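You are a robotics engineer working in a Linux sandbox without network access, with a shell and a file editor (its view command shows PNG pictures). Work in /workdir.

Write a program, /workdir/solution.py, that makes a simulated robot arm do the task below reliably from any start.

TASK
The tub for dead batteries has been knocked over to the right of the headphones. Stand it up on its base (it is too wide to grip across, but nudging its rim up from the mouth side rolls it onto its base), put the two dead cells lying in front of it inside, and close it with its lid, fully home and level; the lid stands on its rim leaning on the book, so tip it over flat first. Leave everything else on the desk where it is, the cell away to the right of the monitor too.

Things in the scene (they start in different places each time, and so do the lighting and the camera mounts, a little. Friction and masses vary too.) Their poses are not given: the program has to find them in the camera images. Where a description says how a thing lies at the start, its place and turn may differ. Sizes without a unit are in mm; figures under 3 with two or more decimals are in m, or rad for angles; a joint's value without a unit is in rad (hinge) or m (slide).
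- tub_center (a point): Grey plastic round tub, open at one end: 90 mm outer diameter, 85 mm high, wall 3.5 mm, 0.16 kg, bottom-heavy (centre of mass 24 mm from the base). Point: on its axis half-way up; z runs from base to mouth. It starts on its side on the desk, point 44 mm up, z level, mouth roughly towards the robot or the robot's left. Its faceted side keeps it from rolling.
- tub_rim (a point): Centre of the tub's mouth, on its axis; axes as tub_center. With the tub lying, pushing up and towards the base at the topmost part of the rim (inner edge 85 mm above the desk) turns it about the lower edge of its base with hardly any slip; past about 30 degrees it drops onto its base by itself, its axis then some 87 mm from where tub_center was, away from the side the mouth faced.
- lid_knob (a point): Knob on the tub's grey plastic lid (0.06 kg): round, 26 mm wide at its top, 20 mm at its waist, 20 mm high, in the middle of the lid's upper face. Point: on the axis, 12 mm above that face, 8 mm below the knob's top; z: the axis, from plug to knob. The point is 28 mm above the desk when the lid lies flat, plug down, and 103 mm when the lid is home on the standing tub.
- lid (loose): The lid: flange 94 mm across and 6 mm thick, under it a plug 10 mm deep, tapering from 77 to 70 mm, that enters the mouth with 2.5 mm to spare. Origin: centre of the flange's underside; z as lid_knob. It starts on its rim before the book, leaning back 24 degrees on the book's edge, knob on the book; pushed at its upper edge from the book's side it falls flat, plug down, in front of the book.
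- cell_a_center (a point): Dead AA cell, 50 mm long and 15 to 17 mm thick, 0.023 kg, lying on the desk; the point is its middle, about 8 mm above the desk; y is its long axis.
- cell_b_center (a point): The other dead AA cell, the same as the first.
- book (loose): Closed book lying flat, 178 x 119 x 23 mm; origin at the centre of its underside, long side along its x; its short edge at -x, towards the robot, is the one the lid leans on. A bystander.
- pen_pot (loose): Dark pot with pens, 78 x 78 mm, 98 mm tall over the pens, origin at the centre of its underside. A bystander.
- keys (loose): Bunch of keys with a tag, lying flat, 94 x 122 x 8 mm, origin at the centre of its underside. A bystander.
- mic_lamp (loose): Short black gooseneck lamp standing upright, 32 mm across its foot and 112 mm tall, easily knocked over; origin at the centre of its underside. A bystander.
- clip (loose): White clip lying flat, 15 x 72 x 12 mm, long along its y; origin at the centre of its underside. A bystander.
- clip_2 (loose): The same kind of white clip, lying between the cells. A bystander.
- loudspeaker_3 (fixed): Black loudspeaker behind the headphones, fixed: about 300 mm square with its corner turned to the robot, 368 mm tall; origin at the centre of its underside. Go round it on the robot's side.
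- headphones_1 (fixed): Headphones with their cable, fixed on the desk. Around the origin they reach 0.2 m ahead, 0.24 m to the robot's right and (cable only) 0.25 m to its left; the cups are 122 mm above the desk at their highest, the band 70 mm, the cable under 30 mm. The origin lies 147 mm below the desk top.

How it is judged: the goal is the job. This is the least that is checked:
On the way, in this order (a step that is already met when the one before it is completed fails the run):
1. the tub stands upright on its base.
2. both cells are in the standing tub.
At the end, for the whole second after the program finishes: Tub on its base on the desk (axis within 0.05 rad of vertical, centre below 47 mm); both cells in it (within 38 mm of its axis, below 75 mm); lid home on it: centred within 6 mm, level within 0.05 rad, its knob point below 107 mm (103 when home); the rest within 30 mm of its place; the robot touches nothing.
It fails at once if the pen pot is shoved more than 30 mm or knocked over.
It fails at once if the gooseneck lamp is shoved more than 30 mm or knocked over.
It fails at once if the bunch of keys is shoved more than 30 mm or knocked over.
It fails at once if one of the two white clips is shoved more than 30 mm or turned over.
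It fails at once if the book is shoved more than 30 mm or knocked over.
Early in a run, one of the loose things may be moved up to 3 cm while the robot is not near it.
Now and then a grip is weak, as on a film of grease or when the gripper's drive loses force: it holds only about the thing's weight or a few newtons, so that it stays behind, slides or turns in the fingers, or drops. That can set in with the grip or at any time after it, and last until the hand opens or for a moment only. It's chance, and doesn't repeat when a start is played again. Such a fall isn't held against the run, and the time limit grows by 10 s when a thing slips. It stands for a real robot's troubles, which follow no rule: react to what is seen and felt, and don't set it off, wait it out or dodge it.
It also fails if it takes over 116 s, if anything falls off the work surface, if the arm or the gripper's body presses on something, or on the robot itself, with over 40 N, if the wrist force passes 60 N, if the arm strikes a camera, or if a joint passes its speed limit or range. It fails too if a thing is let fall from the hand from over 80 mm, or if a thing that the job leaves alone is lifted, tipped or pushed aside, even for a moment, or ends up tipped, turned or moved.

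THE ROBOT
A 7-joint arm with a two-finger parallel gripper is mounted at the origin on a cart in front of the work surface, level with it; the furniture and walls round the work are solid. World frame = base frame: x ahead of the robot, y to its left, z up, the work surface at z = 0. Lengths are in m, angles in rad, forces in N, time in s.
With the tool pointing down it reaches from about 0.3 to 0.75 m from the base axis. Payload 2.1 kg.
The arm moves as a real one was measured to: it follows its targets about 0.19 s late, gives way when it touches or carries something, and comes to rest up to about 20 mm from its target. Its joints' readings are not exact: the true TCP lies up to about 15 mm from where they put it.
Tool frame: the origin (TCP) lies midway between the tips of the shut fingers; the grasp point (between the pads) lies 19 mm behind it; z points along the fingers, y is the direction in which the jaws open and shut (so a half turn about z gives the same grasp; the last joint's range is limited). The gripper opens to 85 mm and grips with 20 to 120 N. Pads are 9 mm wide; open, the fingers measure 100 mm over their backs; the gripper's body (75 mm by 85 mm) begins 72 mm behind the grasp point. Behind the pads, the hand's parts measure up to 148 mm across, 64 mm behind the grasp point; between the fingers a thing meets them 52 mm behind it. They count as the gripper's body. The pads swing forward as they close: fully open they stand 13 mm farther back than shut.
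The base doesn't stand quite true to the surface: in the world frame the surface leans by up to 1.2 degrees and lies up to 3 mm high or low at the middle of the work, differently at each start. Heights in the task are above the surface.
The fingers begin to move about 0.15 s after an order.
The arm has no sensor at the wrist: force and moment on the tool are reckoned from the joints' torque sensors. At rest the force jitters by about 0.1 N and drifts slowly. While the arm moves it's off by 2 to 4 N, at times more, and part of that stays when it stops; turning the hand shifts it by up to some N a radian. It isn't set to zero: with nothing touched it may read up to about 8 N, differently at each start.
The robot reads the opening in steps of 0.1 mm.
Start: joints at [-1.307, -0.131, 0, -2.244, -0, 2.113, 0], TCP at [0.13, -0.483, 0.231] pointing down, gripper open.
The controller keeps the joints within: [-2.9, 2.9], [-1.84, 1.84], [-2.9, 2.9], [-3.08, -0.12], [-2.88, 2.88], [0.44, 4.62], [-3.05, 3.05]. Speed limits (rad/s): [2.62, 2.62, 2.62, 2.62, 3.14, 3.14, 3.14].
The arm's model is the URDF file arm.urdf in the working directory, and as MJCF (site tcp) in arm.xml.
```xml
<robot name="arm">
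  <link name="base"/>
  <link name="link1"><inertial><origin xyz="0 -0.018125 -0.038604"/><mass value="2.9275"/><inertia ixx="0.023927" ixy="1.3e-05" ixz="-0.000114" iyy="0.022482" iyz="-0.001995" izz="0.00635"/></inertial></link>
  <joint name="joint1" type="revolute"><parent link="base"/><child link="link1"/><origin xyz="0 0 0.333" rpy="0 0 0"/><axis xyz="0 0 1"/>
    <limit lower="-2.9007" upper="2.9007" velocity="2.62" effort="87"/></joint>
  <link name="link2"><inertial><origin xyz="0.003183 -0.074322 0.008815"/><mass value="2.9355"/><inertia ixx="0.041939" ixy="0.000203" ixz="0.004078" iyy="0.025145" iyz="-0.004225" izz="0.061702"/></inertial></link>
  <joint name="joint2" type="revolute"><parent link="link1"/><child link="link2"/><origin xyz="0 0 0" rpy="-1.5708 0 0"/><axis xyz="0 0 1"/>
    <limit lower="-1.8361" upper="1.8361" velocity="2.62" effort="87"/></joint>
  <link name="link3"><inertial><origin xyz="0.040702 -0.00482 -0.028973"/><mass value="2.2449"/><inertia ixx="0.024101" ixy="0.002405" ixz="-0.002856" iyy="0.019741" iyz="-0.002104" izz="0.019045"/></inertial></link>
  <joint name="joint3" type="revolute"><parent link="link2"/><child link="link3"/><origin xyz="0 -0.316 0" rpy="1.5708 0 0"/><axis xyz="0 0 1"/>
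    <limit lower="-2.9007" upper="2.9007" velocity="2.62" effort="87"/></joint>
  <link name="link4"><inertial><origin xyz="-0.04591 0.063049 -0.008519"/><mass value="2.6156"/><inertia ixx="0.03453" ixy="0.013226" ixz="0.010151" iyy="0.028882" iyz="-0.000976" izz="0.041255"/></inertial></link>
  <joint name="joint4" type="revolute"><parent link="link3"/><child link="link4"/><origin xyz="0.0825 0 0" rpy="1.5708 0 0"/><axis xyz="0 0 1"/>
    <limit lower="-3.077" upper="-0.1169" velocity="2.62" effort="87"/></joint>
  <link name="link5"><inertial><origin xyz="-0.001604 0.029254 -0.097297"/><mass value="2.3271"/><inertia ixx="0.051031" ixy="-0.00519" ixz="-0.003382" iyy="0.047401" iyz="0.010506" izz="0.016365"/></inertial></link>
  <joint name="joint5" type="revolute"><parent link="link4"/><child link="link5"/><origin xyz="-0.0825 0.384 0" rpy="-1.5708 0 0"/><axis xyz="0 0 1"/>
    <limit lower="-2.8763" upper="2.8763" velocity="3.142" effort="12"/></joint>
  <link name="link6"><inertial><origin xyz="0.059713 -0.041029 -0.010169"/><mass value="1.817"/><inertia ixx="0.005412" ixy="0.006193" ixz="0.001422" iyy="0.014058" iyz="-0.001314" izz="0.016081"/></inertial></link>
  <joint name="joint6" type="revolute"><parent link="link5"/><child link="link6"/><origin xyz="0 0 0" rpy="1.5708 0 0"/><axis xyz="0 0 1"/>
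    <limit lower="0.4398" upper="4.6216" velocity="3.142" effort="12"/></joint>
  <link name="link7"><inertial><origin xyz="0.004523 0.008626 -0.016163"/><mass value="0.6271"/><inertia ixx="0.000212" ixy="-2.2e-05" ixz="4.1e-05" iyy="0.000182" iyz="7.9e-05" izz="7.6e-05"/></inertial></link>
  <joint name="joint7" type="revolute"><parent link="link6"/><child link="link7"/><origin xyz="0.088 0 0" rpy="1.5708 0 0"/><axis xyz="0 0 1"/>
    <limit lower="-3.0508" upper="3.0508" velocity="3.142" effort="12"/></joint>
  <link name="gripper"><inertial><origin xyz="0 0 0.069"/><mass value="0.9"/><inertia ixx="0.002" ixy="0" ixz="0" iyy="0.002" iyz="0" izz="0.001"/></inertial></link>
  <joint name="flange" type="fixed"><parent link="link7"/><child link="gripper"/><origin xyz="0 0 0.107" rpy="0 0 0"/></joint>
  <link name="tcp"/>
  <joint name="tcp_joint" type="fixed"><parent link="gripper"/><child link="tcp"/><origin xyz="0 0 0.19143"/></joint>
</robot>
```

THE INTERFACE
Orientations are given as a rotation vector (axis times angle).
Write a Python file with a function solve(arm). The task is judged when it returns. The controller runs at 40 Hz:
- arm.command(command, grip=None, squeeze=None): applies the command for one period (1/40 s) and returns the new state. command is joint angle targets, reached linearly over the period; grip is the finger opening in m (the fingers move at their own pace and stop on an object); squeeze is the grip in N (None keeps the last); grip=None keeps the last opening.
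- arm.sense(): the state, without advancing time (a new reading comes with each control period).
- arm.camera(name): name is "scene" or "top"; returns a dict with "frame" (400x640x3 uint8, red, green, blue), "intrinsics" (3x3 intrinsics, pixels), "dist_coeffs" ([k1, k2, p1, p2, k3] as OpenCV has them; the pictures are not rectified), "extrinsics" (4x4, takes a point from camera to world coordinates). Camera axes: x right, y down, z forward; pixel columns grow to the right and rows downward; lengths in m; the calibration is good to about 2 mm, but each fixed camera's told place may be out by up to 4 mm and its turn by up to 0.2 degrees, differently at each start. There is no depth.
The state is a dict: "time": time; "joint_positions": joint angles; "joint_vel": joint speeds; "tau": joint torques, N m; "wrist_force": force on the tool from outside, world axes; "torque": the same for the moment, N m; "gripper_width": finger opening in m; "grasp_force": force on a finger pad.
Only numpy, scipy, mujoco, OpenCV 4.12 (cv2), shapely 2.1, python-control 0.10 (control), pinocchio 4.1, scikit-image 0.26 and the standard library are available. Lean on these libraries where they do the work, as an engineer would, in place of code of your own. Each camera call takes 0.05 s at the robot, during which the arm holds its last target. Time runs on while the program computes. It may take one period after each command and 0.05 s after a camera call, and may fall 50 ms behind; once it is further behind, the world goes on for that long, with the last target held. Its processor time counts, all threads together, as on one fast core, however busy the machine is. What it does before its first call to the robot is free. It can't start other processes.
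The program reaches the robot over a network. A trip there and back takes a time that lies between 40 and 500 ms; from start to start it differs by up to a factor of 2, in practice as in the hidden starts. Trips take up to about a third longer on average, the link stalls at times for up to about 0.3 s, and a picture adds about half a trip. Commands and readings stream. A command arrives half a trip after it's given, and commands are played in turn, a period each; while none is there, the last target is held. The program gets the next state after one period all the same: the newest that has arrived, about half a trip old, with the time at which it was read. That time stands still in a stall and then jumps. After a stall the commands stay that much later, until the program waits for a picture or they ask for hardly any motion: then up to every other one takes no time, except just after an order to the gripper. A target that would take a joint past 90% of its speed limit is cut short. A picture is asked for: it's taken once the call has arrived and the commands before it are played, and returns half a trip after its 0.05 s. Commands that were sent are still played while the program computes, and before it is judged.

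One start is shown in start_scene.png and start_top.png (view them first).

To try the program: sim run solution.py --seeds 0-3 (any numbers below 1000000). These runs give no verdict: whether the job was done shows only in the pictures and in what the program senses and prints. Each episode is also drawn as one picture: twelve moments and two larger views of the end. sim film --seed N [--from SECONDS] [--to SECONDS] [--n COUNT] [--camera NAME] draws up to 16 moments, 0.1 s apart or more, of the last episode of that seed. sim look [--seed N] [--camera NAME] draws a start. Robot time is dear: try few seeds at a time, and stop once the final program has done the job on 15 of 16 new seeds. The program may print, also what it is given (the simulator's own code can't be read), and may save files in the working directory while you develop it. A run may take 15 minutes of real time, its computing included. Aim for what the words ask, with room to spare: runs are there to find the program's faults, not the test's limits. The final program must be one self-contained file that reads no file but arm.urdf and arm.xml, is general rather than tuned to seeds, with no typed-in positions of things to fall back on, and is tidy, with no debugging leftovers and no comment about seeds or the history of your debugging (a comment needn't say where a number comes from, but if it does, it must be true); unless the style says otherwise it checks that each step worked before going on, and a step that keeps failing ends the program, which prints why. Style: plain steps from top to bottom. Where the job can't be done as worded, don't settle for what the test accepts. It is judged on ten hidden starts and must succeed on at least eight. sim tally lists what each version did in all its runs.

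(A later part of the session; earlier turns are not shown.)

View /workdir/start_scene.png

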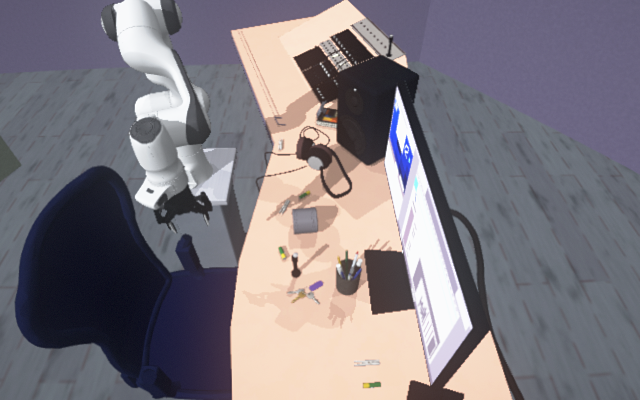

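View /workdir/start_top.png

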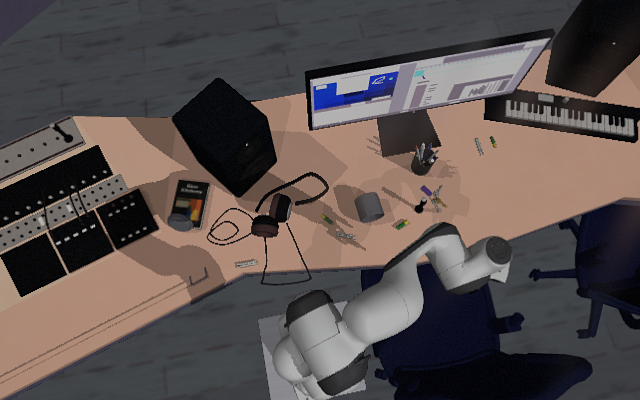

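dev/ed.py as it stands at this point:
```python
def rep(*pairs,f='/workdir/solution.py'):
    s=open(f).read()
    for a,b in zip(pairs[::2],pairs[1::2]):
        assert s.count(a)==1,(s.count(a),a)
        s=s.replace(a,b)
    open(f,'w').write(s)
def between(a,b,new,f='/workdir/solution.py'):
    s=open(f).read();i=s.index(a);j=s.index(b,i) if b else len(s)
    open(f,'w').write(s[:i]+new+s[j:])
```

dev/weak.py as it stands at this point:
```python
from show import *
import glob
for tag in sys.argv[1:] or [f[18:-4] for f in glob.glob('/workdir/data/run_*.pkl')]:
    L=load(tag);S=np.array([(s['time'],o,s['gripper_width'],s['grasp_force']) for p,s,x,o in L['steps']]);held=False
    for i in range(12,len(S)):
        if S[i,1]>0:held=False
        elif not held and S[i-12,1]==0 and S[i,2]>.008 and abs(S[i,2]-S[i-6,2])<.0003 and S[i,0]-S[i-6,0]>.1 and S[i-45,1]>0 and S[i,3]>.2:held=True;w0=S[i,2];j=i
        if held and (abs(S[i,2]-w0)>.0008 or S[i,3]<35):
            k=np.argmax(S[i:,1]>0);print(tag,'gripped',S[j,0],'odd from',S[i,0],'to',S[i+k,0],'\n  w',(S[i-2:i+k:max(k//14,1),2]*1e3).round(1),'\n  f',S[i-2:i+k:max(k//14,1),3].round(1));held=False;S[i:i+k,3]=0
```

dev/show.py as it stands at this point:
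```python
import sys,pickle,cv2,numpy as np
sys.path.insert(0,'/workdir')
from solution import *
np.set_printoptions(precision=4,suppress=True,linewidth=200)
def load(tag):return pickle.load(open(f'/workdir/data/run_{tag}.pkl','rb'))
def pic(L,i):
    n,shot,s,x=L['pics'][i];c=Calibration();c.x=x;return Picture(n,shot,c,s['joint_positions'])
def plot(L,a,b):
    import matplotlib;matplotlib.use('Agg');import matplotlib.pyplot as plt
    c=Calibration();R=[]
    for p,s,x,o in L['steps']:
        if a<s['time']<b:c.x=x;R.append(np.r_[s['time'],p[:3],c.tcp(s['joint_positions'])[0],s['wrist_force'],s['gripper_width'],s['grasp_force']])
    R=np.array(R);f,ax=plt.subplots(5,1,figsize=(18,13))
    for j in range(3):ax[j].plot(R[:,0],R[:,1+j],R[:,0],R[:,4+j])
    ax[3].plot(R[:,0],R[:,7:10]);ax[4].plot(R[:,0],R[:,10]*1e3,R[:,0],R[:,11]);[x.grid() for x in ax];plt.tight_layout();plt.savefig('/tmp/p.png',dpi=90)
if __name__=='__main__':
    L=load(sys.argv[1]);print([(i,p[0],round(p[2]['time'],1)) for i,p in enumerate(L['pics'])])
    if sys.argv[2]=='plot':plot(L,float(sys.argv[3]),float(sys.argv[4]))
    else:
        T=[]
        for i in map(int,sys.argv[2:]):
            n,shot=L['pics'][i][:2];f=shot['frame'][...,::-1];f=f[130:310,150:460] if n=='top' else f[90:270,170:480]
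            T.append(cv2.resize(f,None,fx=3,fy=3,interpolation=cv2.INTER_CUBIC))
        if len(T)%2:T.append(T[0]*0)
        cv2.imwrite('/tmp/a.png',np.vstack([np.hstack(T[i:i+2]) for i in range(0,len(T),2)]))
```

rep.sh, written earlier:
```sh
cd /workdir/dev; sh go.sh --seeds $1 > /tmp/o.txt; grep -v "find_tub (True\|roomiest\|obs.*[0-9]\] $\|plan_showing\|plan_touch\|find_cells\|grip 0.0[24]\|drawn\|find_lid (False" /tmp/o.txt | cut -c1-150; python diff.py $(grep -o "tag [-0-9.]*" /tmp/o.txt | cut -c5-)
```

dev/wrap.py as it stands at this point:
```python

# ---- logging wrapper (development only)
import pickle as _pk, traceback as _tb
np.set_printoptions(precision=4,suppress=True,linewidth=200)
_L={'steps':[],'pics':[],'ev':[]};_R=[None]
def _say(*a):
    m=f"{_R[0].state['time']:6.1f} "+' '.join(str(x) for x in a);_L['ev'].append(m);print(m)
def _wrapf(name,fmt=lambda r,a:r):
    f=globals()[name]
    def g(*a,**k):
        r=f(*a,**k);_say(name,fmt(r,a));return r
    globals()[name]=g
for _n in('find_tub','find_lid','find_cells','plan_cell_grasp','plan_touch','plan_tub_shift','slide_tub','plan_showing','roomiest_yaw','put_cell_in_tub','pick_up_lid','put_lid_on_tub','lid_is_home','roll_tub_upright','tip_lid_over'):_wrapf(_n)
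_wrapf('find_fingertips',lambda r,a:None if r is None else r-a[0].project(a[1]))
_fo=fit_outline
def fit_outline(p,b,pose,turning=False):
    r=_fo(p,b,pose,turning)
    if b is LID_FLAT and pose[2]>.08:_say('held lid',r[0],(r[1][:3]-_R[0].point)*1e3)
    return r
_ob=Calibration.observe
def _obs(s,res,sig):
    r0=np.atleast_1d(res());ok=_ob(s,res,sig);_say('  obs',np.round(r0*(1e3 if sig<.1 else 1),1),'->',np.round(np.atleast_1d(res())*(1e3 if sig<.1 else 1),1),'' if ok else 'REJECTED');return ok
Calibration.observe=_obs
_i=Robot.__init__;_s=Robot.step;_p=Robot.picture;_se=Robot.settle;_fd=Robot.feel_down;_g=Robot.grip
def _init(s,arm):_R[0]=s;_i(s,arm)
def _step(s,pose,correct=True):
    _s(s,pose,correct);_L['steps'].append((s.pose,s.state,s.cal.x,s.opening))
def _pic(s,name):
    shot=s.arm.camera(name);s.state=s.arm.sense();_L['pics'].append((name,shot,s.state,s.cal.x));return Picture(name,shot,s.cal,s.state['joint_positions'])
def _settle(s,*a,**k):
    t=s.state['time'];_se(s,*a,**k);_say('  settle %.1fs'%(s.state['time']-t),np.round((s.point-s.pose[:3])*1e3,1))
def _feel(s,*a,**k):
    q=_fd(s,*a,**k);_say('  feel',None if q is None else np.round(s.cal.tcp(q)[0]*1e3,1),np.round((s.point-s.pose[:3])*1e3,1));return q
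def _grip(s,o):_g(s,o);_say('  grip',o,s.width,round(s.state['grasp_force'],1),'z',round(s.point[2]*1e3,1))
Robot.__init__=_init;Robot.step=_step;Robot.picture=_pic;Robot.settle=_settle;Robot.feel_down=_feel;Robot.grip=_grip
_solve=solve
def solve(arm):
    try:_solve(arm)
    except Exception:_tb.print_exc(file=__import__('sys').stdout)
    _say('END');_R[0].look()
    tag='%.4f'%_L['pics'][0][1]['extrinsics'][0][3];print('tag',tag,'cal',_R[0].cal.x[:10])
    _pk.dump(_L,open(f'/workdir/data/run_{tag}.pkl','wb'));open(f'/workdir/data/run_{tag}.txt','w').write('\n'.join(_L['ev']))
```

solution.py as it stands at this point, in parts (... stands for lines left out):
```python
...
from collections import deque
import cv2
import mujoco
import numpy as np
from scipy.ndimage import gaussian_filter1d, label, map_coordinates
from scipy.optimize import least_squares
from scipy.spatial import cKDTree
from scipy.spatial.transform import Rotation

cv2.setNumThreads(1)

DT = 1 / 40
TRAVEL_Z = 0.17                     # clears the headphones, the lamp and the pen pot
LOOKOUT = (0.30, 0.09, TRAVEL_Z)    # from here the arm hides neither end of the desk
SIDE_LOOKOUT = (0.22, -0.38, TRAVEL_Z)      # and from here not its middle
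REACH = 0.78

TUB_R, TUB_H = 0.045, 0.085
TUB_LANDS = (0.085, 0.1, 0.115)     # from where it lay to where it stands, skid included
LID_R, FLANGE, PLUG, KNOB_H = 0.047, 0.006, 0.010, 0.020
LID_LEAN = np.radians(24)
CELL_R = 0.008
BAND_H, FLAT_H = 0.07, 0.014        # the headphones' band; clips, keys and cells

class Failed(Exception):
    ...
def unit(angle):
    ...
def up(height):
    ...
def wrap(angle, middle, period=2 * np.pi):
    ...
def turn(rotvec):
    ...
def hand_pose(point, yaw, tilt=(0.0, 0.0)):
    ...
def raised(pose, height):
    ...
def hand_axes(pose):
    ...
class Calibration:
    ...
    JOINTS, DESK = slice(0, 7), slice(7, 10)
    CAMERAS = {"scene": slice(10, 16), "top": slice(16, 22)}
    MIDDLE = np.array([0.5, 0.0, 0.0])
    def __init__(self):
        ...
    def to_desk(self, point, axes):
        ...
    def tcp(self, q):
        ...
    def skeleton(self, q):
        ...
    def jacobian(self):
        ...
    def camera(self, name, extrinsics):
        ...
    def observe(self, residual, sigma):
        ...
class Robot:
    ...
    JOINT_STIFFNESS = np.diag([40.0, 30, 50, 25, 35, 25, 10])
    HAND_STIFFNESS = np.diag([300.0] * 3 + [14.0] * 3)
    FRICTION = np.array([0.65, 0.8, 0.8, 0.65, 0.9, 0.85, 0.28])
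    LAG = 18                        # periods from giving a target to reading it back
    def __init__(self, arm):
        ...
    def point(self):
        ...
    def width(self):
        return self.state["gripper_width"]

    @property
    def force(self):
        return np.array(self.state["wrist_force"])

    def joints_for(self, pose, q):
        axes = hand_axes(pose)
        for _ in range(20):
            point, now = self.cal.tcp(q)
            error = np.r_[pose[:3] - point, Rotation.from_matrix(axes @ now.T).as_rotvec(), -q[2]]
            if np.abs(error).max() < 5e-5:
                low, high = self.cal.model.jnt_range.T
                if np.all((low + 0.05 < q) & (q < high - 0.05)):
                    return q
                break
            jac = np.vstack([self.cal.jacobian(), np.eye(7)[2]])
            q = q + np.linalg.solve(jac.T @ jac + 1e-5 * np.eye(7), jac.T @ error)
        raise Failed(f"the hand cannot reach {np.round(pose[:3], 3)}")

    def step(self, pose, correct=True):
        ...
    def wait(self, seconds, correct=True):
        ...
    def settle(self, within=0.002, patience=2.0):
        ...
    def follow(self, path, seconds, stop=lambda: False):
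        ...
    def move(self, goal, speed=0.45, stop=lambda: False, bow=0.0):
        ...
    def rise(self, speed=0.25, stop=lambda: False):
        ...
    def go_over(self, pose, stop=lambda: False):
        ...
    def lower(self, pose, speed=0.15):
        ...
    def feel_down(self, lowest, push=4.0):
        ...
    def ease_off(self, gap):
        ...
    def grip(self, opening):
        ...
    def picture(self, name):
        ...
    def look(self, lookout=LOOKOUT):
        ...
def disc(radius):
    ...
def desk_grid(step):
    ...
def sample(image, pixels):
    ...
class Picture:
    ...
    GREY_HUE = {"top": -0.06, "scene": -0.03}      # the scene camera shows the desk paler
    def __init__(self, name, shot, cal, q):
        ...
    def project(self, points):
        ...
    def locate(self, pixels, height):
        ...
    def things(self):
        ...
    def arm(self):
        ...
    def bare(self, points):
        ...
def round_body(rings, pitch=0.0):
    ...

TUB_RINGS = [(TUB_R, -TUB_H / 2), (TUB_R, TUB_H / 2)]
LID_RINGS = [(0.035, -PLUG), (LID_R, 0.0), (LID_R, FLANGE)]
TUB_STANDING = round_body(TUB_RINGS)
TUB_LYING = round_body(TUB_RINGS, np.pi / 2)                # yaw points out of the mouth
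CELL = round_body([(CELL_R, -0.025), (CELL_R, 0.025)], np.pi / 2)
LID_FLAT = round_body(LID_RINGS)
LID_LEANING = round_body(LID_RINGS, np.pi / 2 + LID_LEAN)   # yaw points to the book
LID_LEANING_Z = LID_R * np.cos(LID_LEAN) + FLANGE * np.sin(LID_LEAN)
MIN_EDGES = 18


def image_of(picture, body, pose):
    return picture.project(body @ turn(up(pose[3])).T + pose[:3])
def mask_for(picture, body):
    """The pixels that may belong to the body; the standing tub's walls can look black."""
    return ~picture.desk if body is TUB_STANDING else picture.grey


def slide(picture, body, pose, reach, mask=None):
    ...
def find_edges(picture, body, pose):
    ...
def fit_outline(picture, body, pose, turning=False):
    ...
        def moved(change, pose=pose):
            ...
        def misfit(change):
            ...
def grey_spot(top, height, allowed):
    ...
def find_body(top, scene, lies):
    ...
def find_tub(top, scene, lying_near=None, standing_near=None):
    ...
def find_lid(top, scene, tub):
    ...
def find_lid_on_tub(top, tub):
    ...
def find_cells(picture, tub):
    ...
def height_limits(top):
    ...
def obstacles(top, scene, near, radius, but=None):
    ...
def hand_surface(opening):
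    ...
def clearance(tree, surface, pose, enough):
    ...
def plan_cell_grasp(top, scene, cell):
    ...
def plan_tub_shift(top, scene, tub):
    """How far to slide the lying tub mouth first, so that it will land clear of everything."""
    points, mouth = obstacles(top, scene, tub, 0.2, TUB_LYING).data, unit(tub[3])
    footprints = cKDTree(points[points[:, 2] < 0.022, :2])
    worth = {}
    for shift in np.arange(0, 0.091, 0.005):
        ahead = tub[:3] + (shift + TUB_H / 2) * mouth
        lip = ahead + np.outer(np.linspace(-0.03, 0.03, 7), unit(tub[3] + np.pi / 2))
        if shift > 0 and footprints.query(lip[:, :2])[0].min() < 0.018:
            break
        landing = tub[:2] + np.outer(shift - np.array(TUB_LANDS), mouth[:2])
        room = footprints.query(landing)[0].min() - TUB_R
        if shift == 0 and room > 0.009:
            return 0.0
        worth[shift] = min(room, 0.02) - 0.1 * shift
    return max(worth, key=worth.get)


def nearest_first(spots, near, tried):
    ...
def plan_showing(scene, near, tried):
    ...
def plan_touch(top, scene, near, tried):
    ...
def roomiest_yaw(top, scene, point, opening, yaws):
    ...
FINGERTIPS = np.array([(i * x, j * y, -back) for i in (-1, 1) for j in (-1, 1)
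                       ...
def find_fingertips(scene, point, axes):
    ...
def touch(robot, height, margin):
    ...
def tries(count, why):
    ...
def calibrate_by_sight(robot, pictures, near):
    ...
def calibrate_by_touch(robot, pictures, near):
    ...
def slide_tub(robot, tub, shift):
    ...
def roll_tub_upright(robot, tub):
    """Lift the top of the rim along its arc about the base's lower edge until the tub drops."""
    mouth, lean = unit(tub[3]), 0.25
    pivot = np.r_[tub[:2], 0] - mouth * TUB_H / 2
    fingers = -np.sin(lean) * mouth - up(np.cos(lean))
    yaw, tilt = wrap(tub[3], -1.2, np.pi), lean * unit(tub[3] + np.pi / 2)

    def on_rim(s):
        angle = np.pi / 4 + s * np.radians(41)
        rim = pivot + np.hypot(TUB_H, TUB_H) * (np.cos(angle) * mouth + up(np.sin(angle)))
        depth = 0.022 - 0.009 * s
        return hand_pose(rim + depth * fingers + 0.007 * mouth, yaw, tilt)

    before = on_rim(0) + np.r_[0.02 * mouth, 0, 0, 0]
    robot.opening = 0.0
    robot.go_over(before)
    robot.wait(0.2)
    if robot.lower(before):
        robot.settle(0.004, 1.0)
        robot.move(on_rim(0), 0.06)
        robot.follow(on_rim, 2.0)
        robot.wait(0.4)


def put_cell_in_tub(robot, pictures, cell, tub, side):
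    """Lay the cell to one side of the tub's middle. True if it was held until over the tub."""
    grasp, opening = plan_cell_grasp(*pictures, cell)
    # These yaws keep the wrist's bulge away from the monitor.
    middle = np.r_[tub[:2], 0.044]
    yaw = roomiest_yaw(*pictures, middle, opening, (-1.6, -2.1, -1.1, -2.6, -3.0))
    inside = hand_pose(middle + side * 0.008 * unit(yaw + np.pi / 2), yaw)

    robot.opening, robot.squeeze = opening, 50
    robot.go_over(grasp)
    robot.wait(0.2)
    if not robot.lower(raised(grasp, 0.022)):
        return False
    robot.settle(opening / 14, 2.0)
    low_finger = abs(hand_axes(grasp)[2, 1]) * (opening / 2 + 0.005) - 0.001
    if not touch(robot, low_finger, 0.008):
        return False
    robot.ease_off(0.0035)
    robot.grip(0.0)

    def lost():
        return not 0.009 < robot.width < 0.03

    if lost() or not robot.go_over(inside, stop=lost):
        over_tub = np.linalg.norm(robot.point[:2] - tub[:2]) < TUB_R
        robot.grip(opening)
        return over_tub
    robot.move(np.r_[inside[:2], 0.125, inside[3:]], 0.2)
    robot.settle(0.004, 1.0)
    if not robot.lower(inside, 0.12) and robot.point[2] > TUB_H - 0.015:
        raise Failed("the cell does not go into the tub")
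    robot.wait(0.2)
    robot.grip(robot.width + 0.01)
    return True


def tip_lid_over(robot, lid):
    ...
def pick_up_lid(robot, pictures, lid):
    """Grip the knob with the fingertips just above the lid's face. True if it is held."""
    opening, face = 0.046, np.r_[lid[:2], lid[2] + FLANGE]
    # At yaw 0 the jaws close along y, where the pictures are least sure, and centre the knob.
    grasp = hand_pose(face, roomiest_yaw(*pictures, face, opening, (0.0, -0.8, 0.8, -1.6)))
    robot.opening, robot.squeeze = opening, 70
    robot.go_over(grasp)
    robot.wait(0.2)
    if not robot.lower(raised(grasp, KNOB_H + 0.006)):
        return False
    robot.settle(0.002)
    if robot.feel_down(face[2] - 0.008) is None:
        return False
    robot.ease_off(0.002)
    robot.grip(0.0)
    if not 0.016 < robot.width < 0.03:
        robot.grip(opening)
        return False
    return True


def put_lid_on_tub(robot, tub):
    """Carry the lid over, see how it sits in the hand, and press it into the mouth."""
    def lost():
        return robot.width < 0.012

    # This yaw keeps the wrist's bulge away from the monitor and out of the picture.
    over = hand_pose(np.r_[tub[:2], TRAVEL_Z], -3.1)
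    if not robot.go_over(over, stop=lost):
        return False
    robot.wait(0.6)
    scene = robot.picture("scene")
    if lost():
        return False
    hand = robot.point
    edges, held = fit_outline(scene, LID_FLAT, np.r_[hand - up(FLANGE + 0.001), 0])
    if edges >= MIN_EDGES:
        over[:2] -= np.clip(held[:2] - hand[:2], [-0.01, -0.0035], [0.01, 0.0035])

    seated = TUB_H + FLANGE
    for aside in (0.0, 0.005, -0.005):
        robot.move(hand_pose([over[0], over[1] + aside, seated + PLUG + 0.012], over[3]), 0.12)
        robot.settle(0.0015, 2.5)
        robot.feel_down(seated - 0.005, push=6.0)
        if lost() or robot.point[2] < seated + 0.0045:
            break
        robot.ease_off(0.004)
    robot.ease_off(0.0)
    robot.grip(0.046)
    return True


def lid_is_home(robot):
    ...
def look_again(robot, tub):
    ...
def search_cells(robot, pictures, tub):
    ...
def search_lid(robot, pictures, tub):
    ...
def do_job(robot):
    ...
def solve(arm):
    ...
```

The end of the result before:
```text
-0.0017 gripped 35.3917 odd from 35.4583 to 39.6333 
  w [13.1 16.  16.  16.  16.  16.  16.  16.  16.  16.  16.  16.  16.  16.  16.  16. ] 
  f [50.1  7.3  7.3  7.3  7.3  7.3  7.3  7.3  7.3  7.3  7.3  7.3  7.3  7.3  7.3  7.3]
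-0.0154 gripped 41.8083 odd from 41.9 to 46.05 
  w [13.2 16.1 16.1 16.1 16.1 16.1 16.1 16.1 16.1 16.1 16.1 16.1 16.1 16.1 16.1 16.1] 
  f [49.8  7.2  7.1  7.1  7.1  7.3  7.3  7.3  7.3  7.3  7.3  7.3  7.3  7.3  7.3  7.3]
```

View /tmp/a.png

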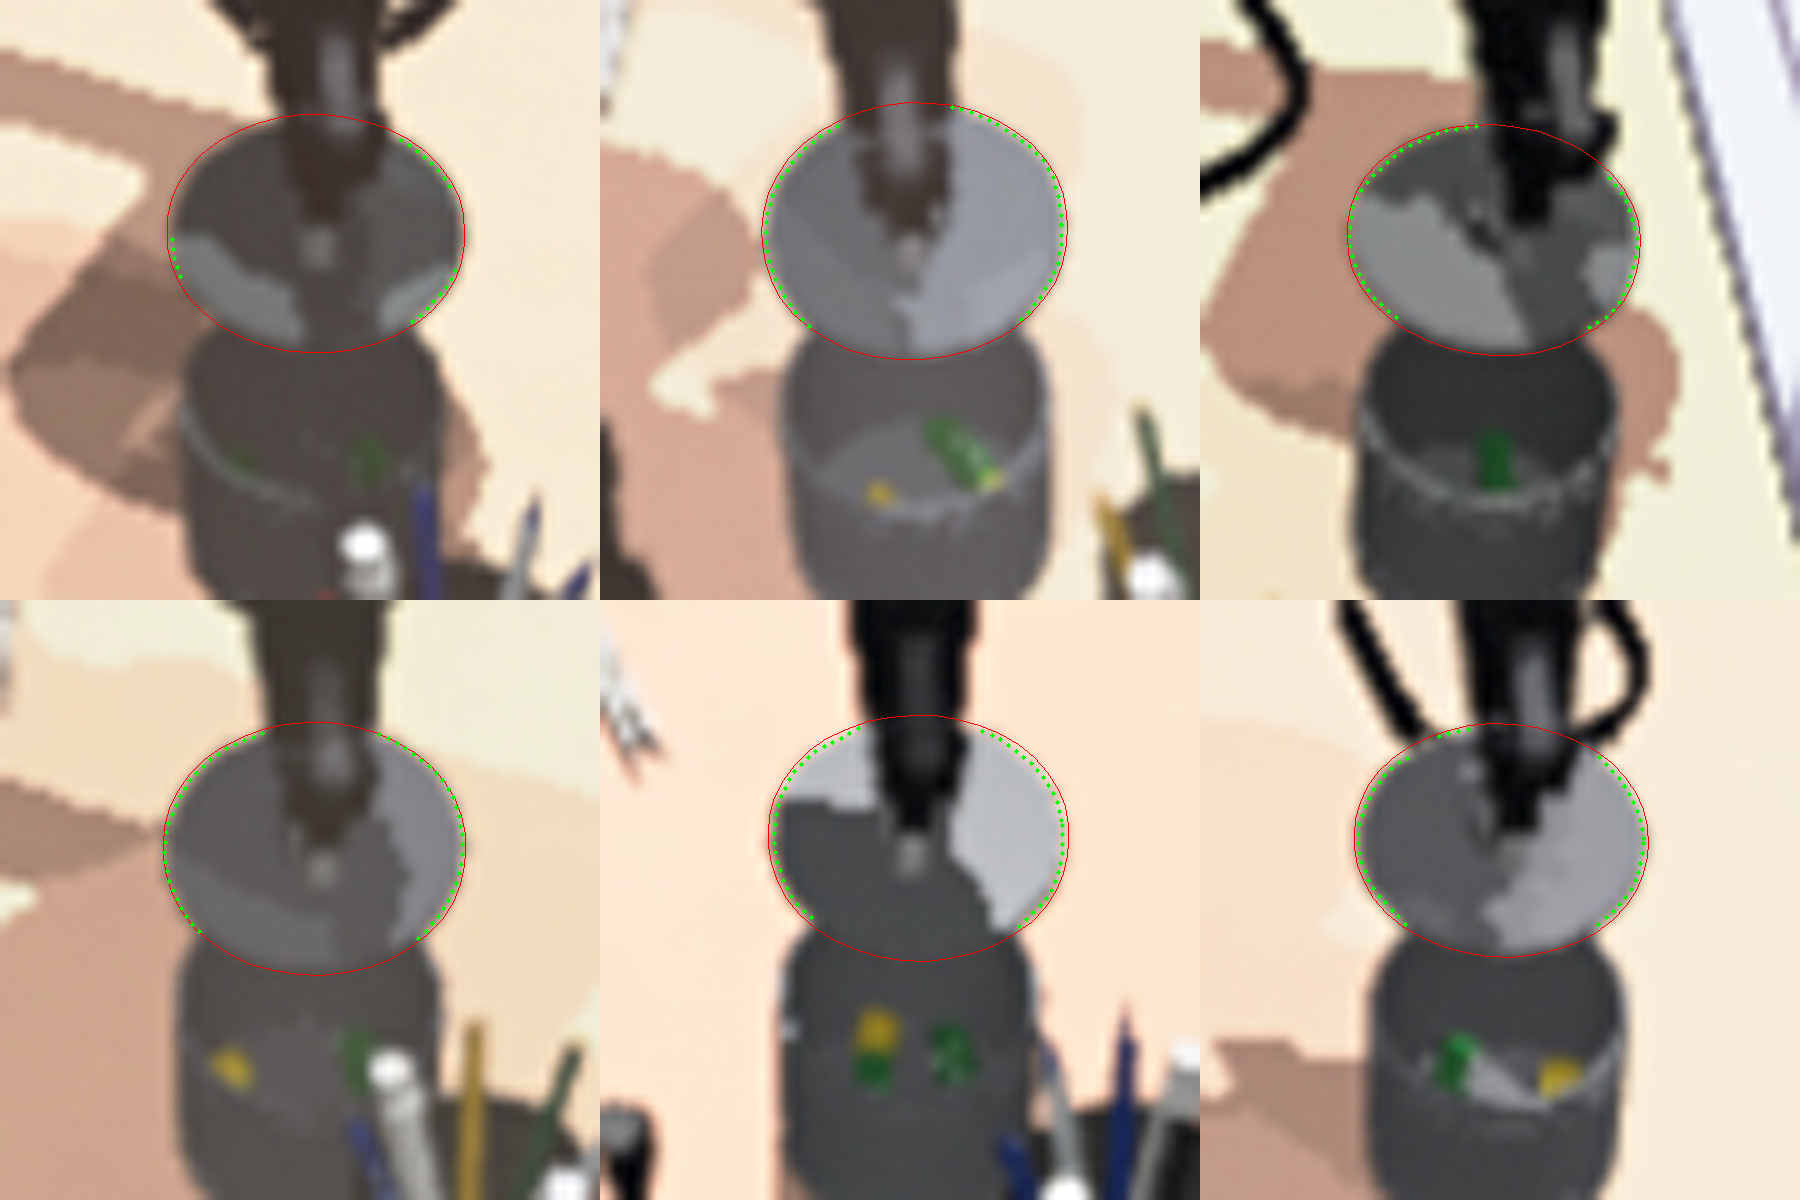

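```bash
cd /workdir/dev; python - <<'E'
from ed import *
rep('LID_LEANING = round_body','LID_HELD = round_body(LID_RINGS)\nLID_LEANING = round_body',
'''    """The pixels that may belong to the body; the standing tub's walls can look black."""
    return ~picture.desk if body is TUB_STANDING else picture.grey
''','''    """The pixels that may belong to the body. Upright walls and the hand's shade look black."""
    return ~picture.desk if body is TUB_STANDING or body is LID_HELD else picture.grey
''','fit_outline(scene, LID_FLAT, np.r_[hand','fit_outline(scene, LID_HELD, np.r_[hand',
'robot.settle(0.0015, 2.5)','robot.settle(0.002, 2.5)',
'REACH = 0.78\n','REACH = 0.78\nFARTHEST_X = 0.65                   # with the hand farther ahead, the wrist nears the monitor\n',
'''        if shift > 0 and footprints.query(lip[:, :2])[0].min() < 0.018:
            break
''','''        fingers = ahead + 0.02 * mouth + up(0.02)
        if shift > 0 and min(footprints.query(lip[:, :2])[0].min(), tree.query(fingers)[0]) < 0.018:
            break
''','''    points, mouth = obstacles(top, scene, tub, 0.2, TUB_LYING).data, unit(tub[3])
    footprints = cKDTree(points[points[:, 2] < 0.022, :2])
''','''    tree, mouth = obstacles(top, scene, tub, 0.2, TUB_LYING), unit(tub[3])
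    footprints = cKDTree(tree.data[tree.data[:, 2] < 0.022, :2])
''','room = footprints.query(landing)[0].min() - TUB_R','room = min(footprints.query(landing)[0].min() - TUB_R, FARTHEST_X + 0.02 - landing[-1, 0])',
'np.r_[0.02 * mouth, 0, 0, 0]','np.r_[0.016 * mouth, 0, 0, 0]',
'''    robot.ease_off(0.0035)
    robot.grip(0.0)

    def lost():
        return not 0.009 < robot.width < 0.03

    if lost() or not robot.go_over(inside, stop=lost):
        over_tub = np.linalg.norm(robot.point[:2] - tub[:2]) < TUB_R
        robot.grip(opening)
        return over_tub
''','''    robot.ease_off(0.0035)
    if not lift(robot, opening):
        return False
    if not robot.go_over(inside, stop=robot.empty):
        return np.linalg.norm(robot.point[:2] - tub[:2]) < TUB_R
''','''    robot.grip(0.0)
    if not 0.016 < robot.width < 0.03:
        robot.grip(opening)
        return False
    return True
''','''    return lift(robot, opening)
''','''    def lost():
        return robot.width < 0.012

''','','go_over(over, stop=lost)','go_over(over, stop=robot.empty)','    if lost():\n        return False\n    hand','    if robot.empty():\n        return False\n    hand','if lost() or robot.point[2]','if robot.empty() or robot.point[2]',
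'''    def joints_for(''','''    def empty(self):
        return self.width < 0.008

    def weak(self):
        return self.state["grasp_force"] < 0.4 * self.squeeze

    def joints_for(''',
'def put_cell_in_tub','''def lift(robot, opening):
    """Grip and rise; a grip that feels weak is set down and taken anew. True if it holds."""
    grasp = robot.pose
    robot.grip(0.0)
    if robot.width < 0.03 and not robot.rise(stop=robot.weak):
        robot.wait(0.4, correct=False)
        if robot.weak() and not robot.empty():
            robot.lower(grasp)
            robot.wait(0.3, correct=False)
            robot.grip(opening)
            robot.grip(0.0)
    if robot.width >= 0.03:
        robot.grip(opening + 0.005)
        return False
    return not robot.empty()


def put_cell_in_tub''','''    robot.ease_off(0.0)
    robot.grip(0.046)
    return True
''','''    dropped = robot.empty()
    robot.ease_off(0.0)
    robot.grip(0.046)
    return not dropped
''')
rep("if b is LID_FLAT and pose[2]>.08","if b is LID_HELD","'slide_tub',","'slide_tub','lift','find_lid_on_tub',",f='wrap.py')
E
cat > inject.py <<'E'

# ---- fault injection (development only): let go for a moment on the way
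class _Drop:
    def __init__(s,arm):s.a=arm;s.n=0;s.done=set()
    def sense(s):return s.a.sense()
    def camera(s,n):return s.a.camera(n)
    def command(s,q,grip=None,squeeze=None):
        r=_R[0];k='lid' if r.squeeze==70 else 'cell'
        if grip==0 and r.state['grasp_force']>30 and k not in s.done:
            key=round(_L['pics'][0][1]['extrinsics'][0][3],4);y=PLAN.get(key,{}).get(k)
            if y is not None and y(r.pose):s.done.add(k);s.n=10;_say('INJECT',k,r.pose[:3])
        if s.n>0:
            s.n-=1;grip=.022 if k=='cell' else .029
            return s.a.command(q,grip=grip,squeeze=squeeze)
        return s.a.command(q,grip=grip,squeeze=squeeze)
PLAN={-0.0114:dict(cell=lambda p:p[2]>.08,lid=lambda p:p[1]<-.2),
      0.0175:dict(cell=lambda p:p[2]>.169 and p[0]>.38,lid=lambda p:p[2]>.1),
      -0.0425:dict(lid=lambda p:p[1]<0 and p[2]<.15),
      -0.0310:dict(lid=lambda p:p[1]<.25)}
_solve2=solve
def solve(arm):_solve2(_Drop(arm))
E
cp wrap.py wrap0.py; cat inject.py >> wrap.py; sh rep.sh 0-3 | grep -v "settle\|feel"; cp wrap0.py wrap.py
```

View /tmp/a.png

```text
seed 0: ran (97.96 s, 0.96 s of it while the program computed)
  peaks (forces smoothed over 0.04 s; joint_speed as a share of its limit): {'wrist_N': 16.79, 'joint_speed': 0.79}
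  printed:
       2.6 find_tub (False, array([ 0.4889, -0.2857,  0.044 ,  2.707 ]))
       4.7 find_fingertips [ 0.5 -2.5]
      11.1 find_tub (False, array([ 0.4989, -0.2761,  0.044 ,  2.7136]))
      11.1 plan_tub_shift 0.0
      17.9 roll_tub_upright None
      20.5 plan_cell_grasp (array([ 0.4592, -0.1561,  0.003 , -2.3558,  0.    ,  0.    ]), 0.042)
      27.4   grip 0.0 0.0132 50.1 z 2.4
      27.8 INJECT cell [ 0.4592 -0.1561  0.0825]
      32.0   grip 0.0 0.0 0.0 z 2.0
      32.0 lift False
      32.0 put_cell_in_tub False
      34.7 plan_cell_grasp (array([ 0.4879, -0.193 ,  0.003 , -2.4035,  0.    , -0.    ]), 0.042)
      40.7   grip 0.0 0.01308 49.7 z 3.9
      41.6 lift True
      45.3 put_cell_in_tub True
      48.3 plan_cell_grasp (array([ 0.2959, -0.3379,  0.003 , -1.1453, -0.    ,  0.    ]), 0.042)
      54.9   grip 0.0 0.0132 49.7 z 2.3
      55.8 lift True
      59.5 put_cell_in_tub True
      62.5   obs [0.5 0.1] -> [0.4 0. ] 
      64.6 find_fingertips [-0.25 -0.75]
      69.6 tip_lid_over None
      72.1 find_lid (True, array([0.4105, 0.4026, 0.01  , 0.    ]))
      79.5   grip 0.0 0.04596 0.0 z 15.4
      80.3   grip 0.051 0.051000000000000004 0.0 z 18.6
      80.3 lift False
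      80.3 pick_up_lid False
      83.0 find_lid (True, array([0.4118, 0.4003, 0.01  , 0.    ]))
      89.1   grip 0.0 0.02136 68.6 z 19.4
      90.0 lift True
      90.0 pick_up_lid True
      91.3 INJECT lid [ 0.5367 -0.2072  0.17  ]
      93.1 put_lid_on_tub False
    Stopped: the lid has not landed flat.
      95.3 END
    tag -0.0114 cal [ 0.0058  0.0017  0.0061  0.0016  0.0019  0.0011  0.     -0.0094  0.0012 -0.0019]
seed 1: ran (104.27 s, 0.82 s of it while the program computed)
  peaks (forces smoothed over 0.04 s; joint_speed as a share of its limit): {'wrist_N': 17.18, 'joint_speed': 0.79}
  printed:
       2.7 find_tub (False, array([ 0.4047, -0.2257,  0.044 ,  3.2044]))
       4.9 find_fingertips [ 1.   -2.25]
      10.7   obs [0.2 0.1] -> [0.1 0. ] 
      10.7 find_tub (False, array([ 0.395 , -0.2492,  0.044 ,  3.2015]))
      10.7 plan_tub_shift 0.0
      17.5 roll_tub_upright None
      20.0 plan_cell_grasp (array([ 0.3565, -0.3441,  0.003 , -1.8156,  0.    ,  0.    ]), 0.042)
      26.5   grip 0.0 0.01308 49.7 z 3.9
      27.5 lift True
      27.7 INJECT cell [ 0.3803 -0.3275  0.17  ]
      31.1   grip 0.01 0.00996 0.0 z 41.0
      31.1 put_cell_in_tub True
      33.9   obs [-0. -0.] -> [-0. -0.] 
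      33.9 plan_cell_grasp (array([ 0.4363, -0.3404,  0.003 , -1.5369, -0.    ,  0.    ]), 0.042)
      40.0   grip 0.0 0.01308 49.9 z 2.4
      41.0 lift True
      44.3 put_cell_in_tub True
      47.2 plan_cell_grasp (array([ 0.4121, -0.0808,  0.003 , -1.879 ,  0.    ,  0.    ]), 0.042)
      53.0   grip 0.0 0.01308 49.7 z 2.3
      54.0 lift True
      57.5 put_cell_in_tub True
      62.5 find_fingertips [-0.75 -0.25]
      67.5 tip_lid_over None
      70.1   obs [0.  0.5] -> [0. 0.] 
      70.1 find_lid (True, array([0.3856, 0.391 , 0.01  , 0.    ]))
      76.7   grip 0.0 0.02136 68.6 z 17.7
      79.1   grip 0.0 0.021 68.7 z 17.9
      79.1 lift True
      79.1 pick_up_lid True
      79.6 INJECT lid [0.3856 0.391  0.1043]
      80.4 put_lid_on_tub False
      82.2 find_lid (True, array([0.4066, 0.3958, 0.01  , 0.    ]))
      88.4   grip 0.0 0.02196 68.7 z 17.0
      89.3 lift True
      89.3 pick_up_lid True
      92.4 held lid 47 [-1.0166 -0.2965 -7.    ]
      96.7 put_lid_on_tub True
      98.3   grip 0.0 0.0 0.0 z 140.1
      99.7 lid_is_home True
    Done: the tub stands, with both cells in it and the lid home.
     100.7 END
    tag 0.0175 cal [ 0.0084 -0.0015  0.0083  0.0003  0.0029 -0.0012  0.      0.0022 -0.0052 -0.0004]
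seed 2: stopped at 126.01 s: out of time (126.01 s, 1.02 s of it while the program computed)
  peaks (forces smoothed over 0.04 s; joint_speed as a share of its limit): {'wrist_N': 21.55, 'joint_speed': 0.79}
  printed:
       2.6   obs [ 4.1 -0.2] -> [0.2 0. ] 
       2.6 find_tub (False, array([ 0.4901, -0.3758,  0.044 ,  2.0437]))
       5.0 find_fingertips [ 1.5 -3.5]
      12.2 find_tub (False, array([ 0.4906, -0.3791,  0.044 ,  2.0447]))
      12.2 plan_tub_shift 0.065
      17.3 slide_tub None
      20.4 find_tub (False, array([ 0.4611, -0.3244,  0.044 ,  2.0412]))
      20.4 plan_tub_shift 0.0
      26.4 roll_tub_upright None
      29.2 plan_cell_grasp (array([ 0.4598, -0.1229,  0.003 , -2.3743,  0.    , -0.    ]), 0.042)
      35.8   grip 0.0 0.0132 49.8 z 1.7
      36.8 lift True
      40.8 put_cell_in_tub True
      44.1   obs [-0.1  0. ] -> [-0.  0.] 
      44.1 plan_cell_grasp (array([ 0.3683, -0.2315,  0.003 , -1.349 , -0.    ,  0.    ]), 0.042)
      50.0   grip 0.0 0.0132 49.7 z 1.6
      51.0 lift True
      54.6 put_cell_in_tub True
      57.8   obs [-0.1  0.1] -> [-0.1  0. ] 
      59.8 find_fingertips [-0.5  0. ]
      59.8   obs [0.5 0. ] -> [0.1 0. ] 
      64.8 tip_lid_over None
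      67.5   obs [-0.1  0. ] -> [-0.1  0. ] 
      67.5 find_lid (True, array([0.4702, 0.4015, 0.01  , 0.    ]))
      73.9   grip 0.0 0.02136 68.6 z 20.2
      74.8 lift True
      74.8 pick_up_lid True
      75.4 INJECT lid [0.4352 0.2485 0.17  ]
      76.2 put_lid_on_tub False
      78.2 find_lid_on_tub None
      80.7 find_lid (True, array([0.4251, 0.1625, 0.01  , 0.    ]))
      87.2   grip 0.0 0.021240000000000002 68.6 z 27.5
      88.0 lift True
      88.0 pick_up_lid True
      90.6 held lid 41 [ 4.4001 -6.2779 -7.    ]
     102.1 put_lid_on_tub True
     103.6   grip 0.0 0.0 0.0 z 138.3
     104.7 lid_is_home False
     107.7   obs [ 22.8 -25.5] -> [ 22.8 -25.5] REJECTED
     107.7 find_lid (True, array([ 0.5467, -0.44  ,  0.01  ,  0.    ]))
     111.2 pick_up_lid False
     114.2   obs [ 0.9 -4.5] -> [ 0.8 -4. ] 
     114.2 find_lid_on_tub [ 0.5148 -0.4143  0.088   0.    ]
     121.5   grip 0.0 0.02112 68.4 z 93.3
     122.1 lift True
     122.1 pick_up_lid True
     124.9 held lid 58 [-3.9218  0.5045 -7.    ]
seed 3: ran (102.13 s, 0.72 s of it while the program computed)
  peaks (forces smoothed over 0.04 s; joint_speed as a share of its limit): {'wrist_N': 15.19, 'joint_speed': 0.79}
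  printed:
       2.7 find_tub (False, array([ 0.4437, -0.3358,  0.044 ,  2.5882]))
       5.1 find_fingertips [ 1.  -1.5]
      11.9 find_tub (False, array([ 0.4239, -0.3363,  0.044 ,  2.5847]))
      11.9 plan_tub_shift 0.0
      18.7 roll_tub_upright None
      21.6 plan_cell_grasp (array([ 0.4299, -0.1097,  0.003 , -1.0051, -0.    ,  0.    ]), 0.042)
      27.8   grip 0.0 0.0132 49.6 z 1.9
      28.3 lift True
      33.0 put_cell_in_tub True
      36.2   obs [ 1.2 -1.5] -> [ 0.8 -1. ] 
      36.2 plan_cell_grasp (array([ 0.373 , -0.2371,  0.003 , -1.8097,  0.    ,  0.    ]), 0.042)
      42.4   grip 0.0 0.0132 49.6 z 1.8
      43.4 lift True
      47.0 put_cell_in_tub True
      52.4 find_fingertips [-1.75  0.5 ]
      52.4   obs [ 1.8 -0.5] -> [ 0.2 -0. ] 
      57.4 tip_lid_over None
      60.1 find_lid (True, array([0.4404, 0.3919, 0.01  , 0.    ]))
      66.5   grip 0.0 0.02172 68.9 z 21.2
      67.4 lift True
      67.4 pick_up_lid True
      70.4 held lid 52 [-0.2893 -0.9544 -7.    ]
      70.7 INJECT lid [ 0.5251 -0.3822  0.1496]
      73.7 put_lid_on_tub False
      76.7 find_lid_on_tub [ 0.5228 -0.3789  0.088   0.    ]
      83.3   grip 0.0 0.021840000000000002 69.1 z 91.2
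      85.8   grip 0.0 0.021840000000000002 68.9 z 90.8
      85.8 lift True
      85.8 pick_up_lid True
      89.8 held lid 53 [ 1.5984  1.5718 -7.    ]
      94.2 put_lid_on_tub True
      95.7   grip 0.0 0.0 0.0 z 140.0
      97.2 lid_is_home True
    Done: the tub stands, with both cells in it and the lid home.
      98.2 END
    tag -0.0425 cal [ 0.0067 -0.0041  0.0069  0.0003  0.0021 -0.0005 -0.     -0.0003  0.0277  0.0021]
4 run
```

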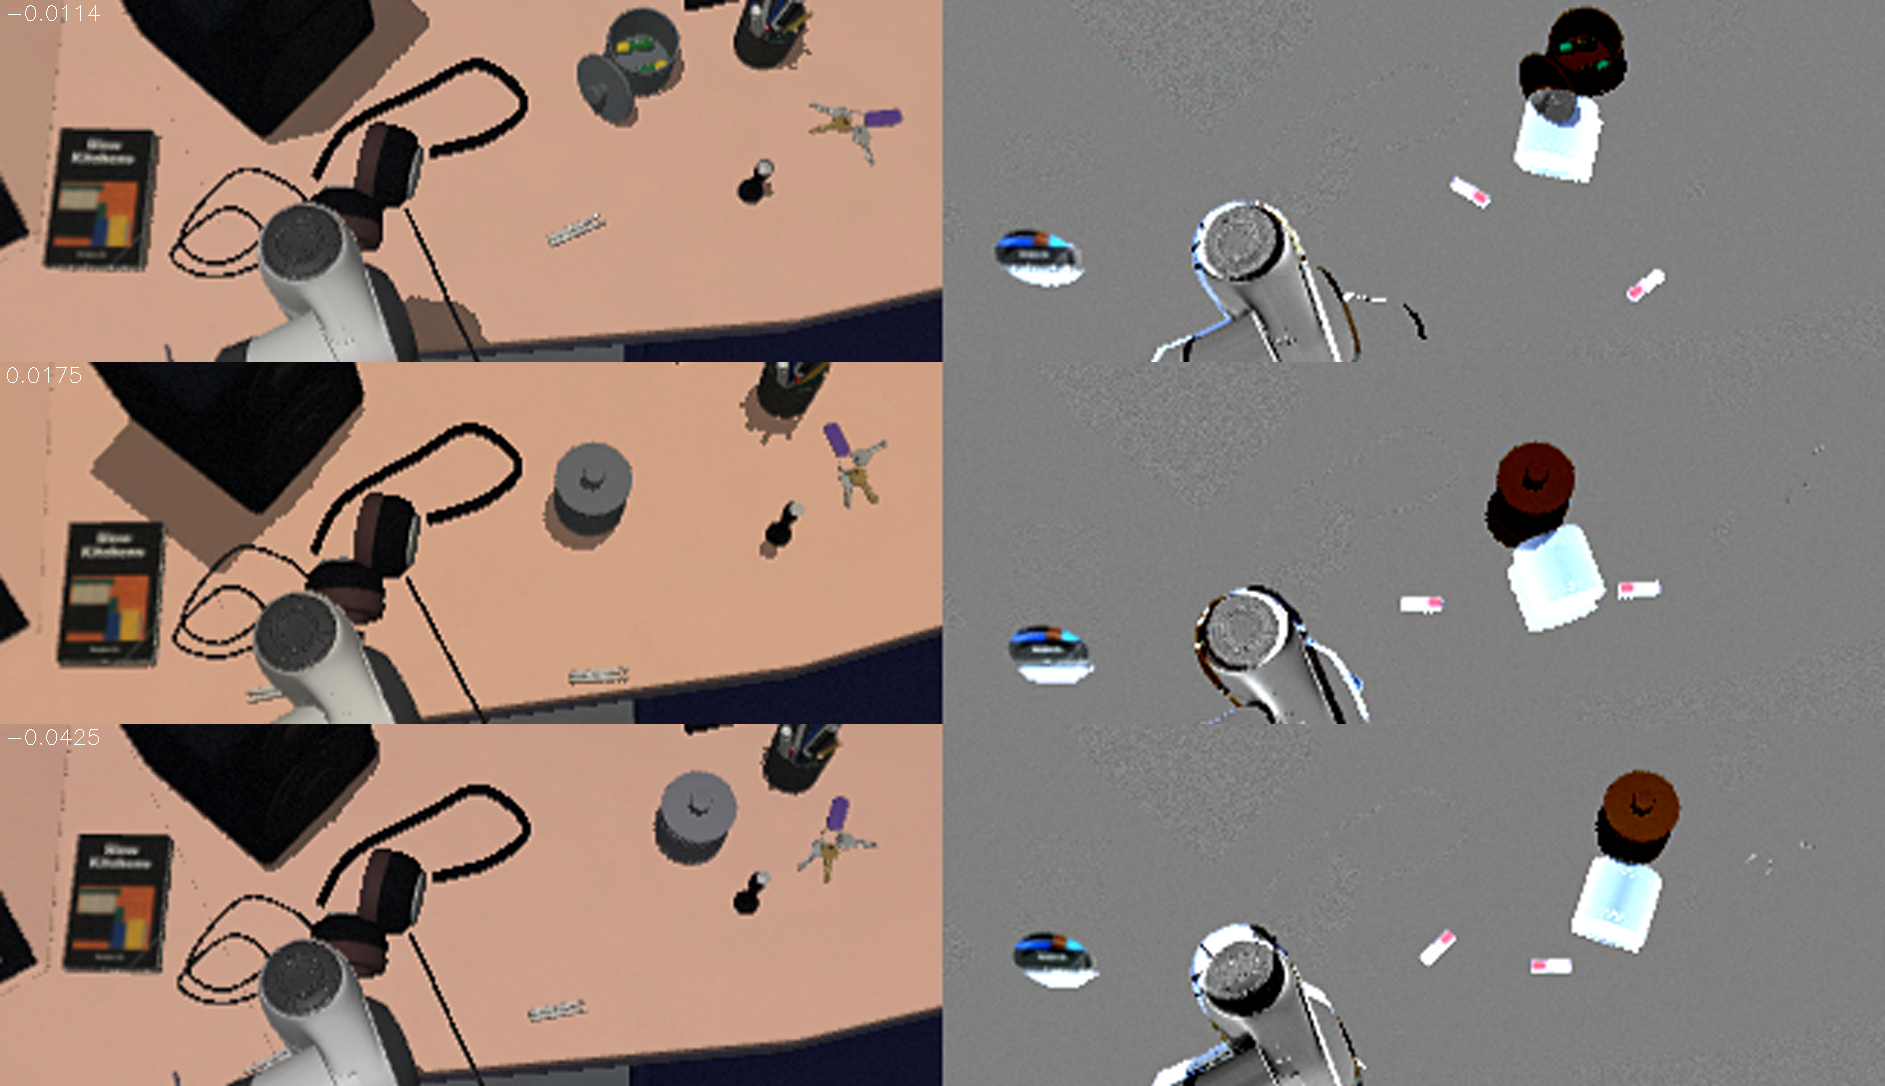

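```bash
cd /workdir/dev; awk '/^seed 2/,/^seed 3/' /tmp/o.txt | tail -38 | grep -v find_tub; python weak.py 0.0175 -0.0425 -0.0114; python - <<'E'
from show import *
for tag,a,b in(('0.0175',76.3,79.3),('-0.0425',83,86),('-0.0425',27.5,29.5)):
    S=np.array([(s['time'],s['gripper_width']*1e3,s['grasp_force']) for p,s,x,o in load(tag)['steps'] if a<s['time']<b]);print(S[::4].T.round(1))
E
```

```text
      80.7 roomiest_yaw -1.6
      84.8   settle 1.0s [-0.7 -1.8 -1.3]
      86.0   feel [427.9 162.2  23.6] [ 2.8 -0.4 17.6]
      87.2   grip 0.0 0.021240000000000002 68.6 z 27.5
      88.0 lift True
      88.0 pick_up_lid True
      90.6 held lid 41 [ 4.4001 -6.2779 -7.    ]
      91.9   settle 0.5s [ 0.5  1.9 -1.6]
      93.0   feel [ 517.9 -414.4  100.5] [ 1.2  1.8 22. ]
      95.7   settle 1.8s [ 1.9  0.6 -0.3]
      96.8   feel [ 513.5 -408.9   99.8] [-3.2  2.3 19.8]
      99.3   settle 1.7s [-2.  -0.1  0.4]
     100.6   feel [ 516.7 -419.8   98.3] [ 0.1  1.4 23.5]
     102.1   grip 0.046 0.04596 0.0 z 100.5
     102.1 put_lid_on_tub True
     103.6   grip 0.0 0.0 0.0 z 138.3
     104.7   feel [ 516.3 -419.2  115.4] [-0.3  2.  14.9]
     104.7 lid_is_home False
     107.7   obs [ 1.6 -4.8] -> [ 1.4 -4.2] 
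     107.7   obs [ 22.8 -25.5] -> [ 22.8 -25.5] REJECTED
     107.7 find_lid (True, array([ 0.5467, -0.44  ,  0.01  ,  0.    ]))
     107.7 roomiest_yaw -0.8
     111.2 pick_up_lid False
     114.2   obs [ 0.9 -4.5] -> [ 0.8 -4. ] 
     114.2 find_lid (False, None)
     114.2 find_lid_on_tub [ 0.5148 -0.4143  0.088   0.    ]
     114.2 roomiest_yaw -0.8
     118.7   settle 2.0s [ 2.4 -1.6  0.8]
     120.4   feel [ 513.5 -412.9   88.9] [-1.3  1.4 19.2]
     121.5   grip 0.0 0.02112 68.4 z 93.3
     122.1 lift True
     122.1 pick_up_lid True
     124.9 held lid 58 [-3.9218  0.5045 -7.    ]
seed 3: ran (102.13 s, 0.72 s of it while the program computed)
seed 2 drawn, picture: /workdir/pics/film_38_2.png
seed 3 drawn, picture: /workdir/pics/film_38_3.png
0.0175 gripped 26.5917 odd from 28.2167 to 30.5 
  w [13.1 22.  18.5  0.2  0.   0.   0.   0.   0.   0.   0.   0.   0.   0.   0.   0. ] 
  f [49.8  0.   0.   0.   0.   0.   0.   0.   0.   0.   0.   0.   0.   0.   0.   0. ]
0.0175 gripped 76.6917 odd from 76.75 to 77.7833 
  w [21.4 24.2 24.5 24.5 24.5 24.5 24.5 24.5 24.5 24.5 24.5 24.5 24.5 24.5 24.5] 
  f [62.7 12.4  9.5  9.4  9.4  9.4  9.3  9.3  9.3  9.3  9.3  9.3  9.3  9.3  9.3]
0.0175 gripped 79.125 odd from 79.975 to 82.3167 
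  w [21.  28.3 29.  26.5 13.1  1.1  0.   0.   0.   0.   0.   0.   0.   0.   0.   0. ] 
  f [68.6  0.   0.   0.   0.   0.   0.   0.   0.   0.   0.   0.   0.   0.   0.   0. ]
-0.0425 gripped 27.7667 odd from 27.8833 to 32.45 
  w [13.2 16.4 13.  13.  13.  13.  13.  13.  13.  13.  13.  13.  13.  13.  13. ] 
  f [49.6  2.7 53.1 53.1 53.1 53.1 53.1 53.1 53.1 53.1 53.1 53.1 53.1 53.1 53.1]
-0.0425 gripped 66.525 odd from 71.1667 to 72.9167 
  w [21.7 28.9 29.  16.8  0.1  0.   0.   0.   0.  -0.  -0.  -0.  -0.   0.   0. ] 
  f [69.   0.   0.   0.   0.   0.   0.   0.   0.   1.4  2.7  3.8  5.2  6.4  7.3]
-0.0425 gripped 83.2833 odd from 83.3833 to 84.4583 
  w [21.8 23.9 24.1 24.1 24.1 24.1 24.1 24.1 24.1 24.1 24.1 24.1 24.1 24.1 24.1] 
  f [68.3 27.  23.2 23.  23.  23.  23.  23.  23.  23.  23.  23.  23.  23.  23. ]
-0.0114 gripped 27.4083 odd from 28.2083 to 30.3083 
  w [13.2 22.  22.  22.   0.   0.   0.   0.   0.   0.   0.   0.   0.   0.   0. ] 
  f [50.1  0.   0.   0.   0.   0.   0.   0.   0.   0.   0.   0.   0.   0.   0. ]
-0.0114 gripped 89.1167 odd from 91.7167 to 91.7167 
  w [21.4 21.4] 
  f [68.7 68.7]
[[76.3 76.4 76.5 76.6 76.7 76.8 76.9 77.  77.1 77.2 77.3 77.4 77.5 77.6 77.7 77.8 77.9 78.  78.1 78.2 78.3 78.4 78.5 78.6 78.7 78.8 78.9 79.  79.1 79.2]
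 [46.  37.6 24.  21.4 21.6 24.5 24.5 24.5 24.5 24.5 24.5 24.5 24.5 24.5 24.5 24.5 24.5 24.5 24.5 33.  45.7 46.  46.  46.  46.  42.5 30.1 21.  21.  21. ]
 [ 0.   0.  20.1 68.6 57.2 10.   9.4  9.4  9.4  9.3  9.3  9.3  9.3  9.3  9.3  9.3  9.4  9.4  9.4  0.   0.   0.   0.   0.   0.   0.   0.  68.6 68.7 68.7]]
[[83.  83.1 83.2 83.3 83.4 83.5 83.6 83.7 83.8 83.9 83.9 84.1 84.2 84.3 84.4 84.5 84.6 84.7 84.8 84.9 85.  85.1 85.2 85.3 85.4 85.5 85.6 85.7 85.8 85.9]
 [35.  22.2 21.8 21.8 24.  24.1 24.1 24.1 24.1 24.1 24.1 24.1 24.1 24.1 24.1 24.1 24.1 24.1 24.1 27.6 45.4 46.  46.  46.  46.  46.  35.  23.2 21.8 21.8]
 [ 0.  63.  68.7 68.3 24.3 23.  23.  23.  23.  23.  23.  23.  23.  23.  23.  23.  23.  22.8 22.8  0.   0.   0.   0.   0.   0.   0.   0.  43.7 68.9 68.9]]
[[27.5 27.6 27.7 27.8 27.9 28.  28.1 28.2 28.3 28.4 28.5 28.6 28.7 28.8 28.9 29.  29.1 29.2 29.3 29.4]
 [26.  13.2 13.2 13.2 16.6 16.6 16.4 16.4 13.  13.  13.  13.  13.  13.  13.  13.  13.  13.  13.  13. ]
 [ 0.  51.4 49.6 49.6  2.3  2.1  2.7  2.7 53.3 53.1 53.1 53.1 53.1 53.1 53.1 53.1 53.1 53.1 53.1 53.1]]
```

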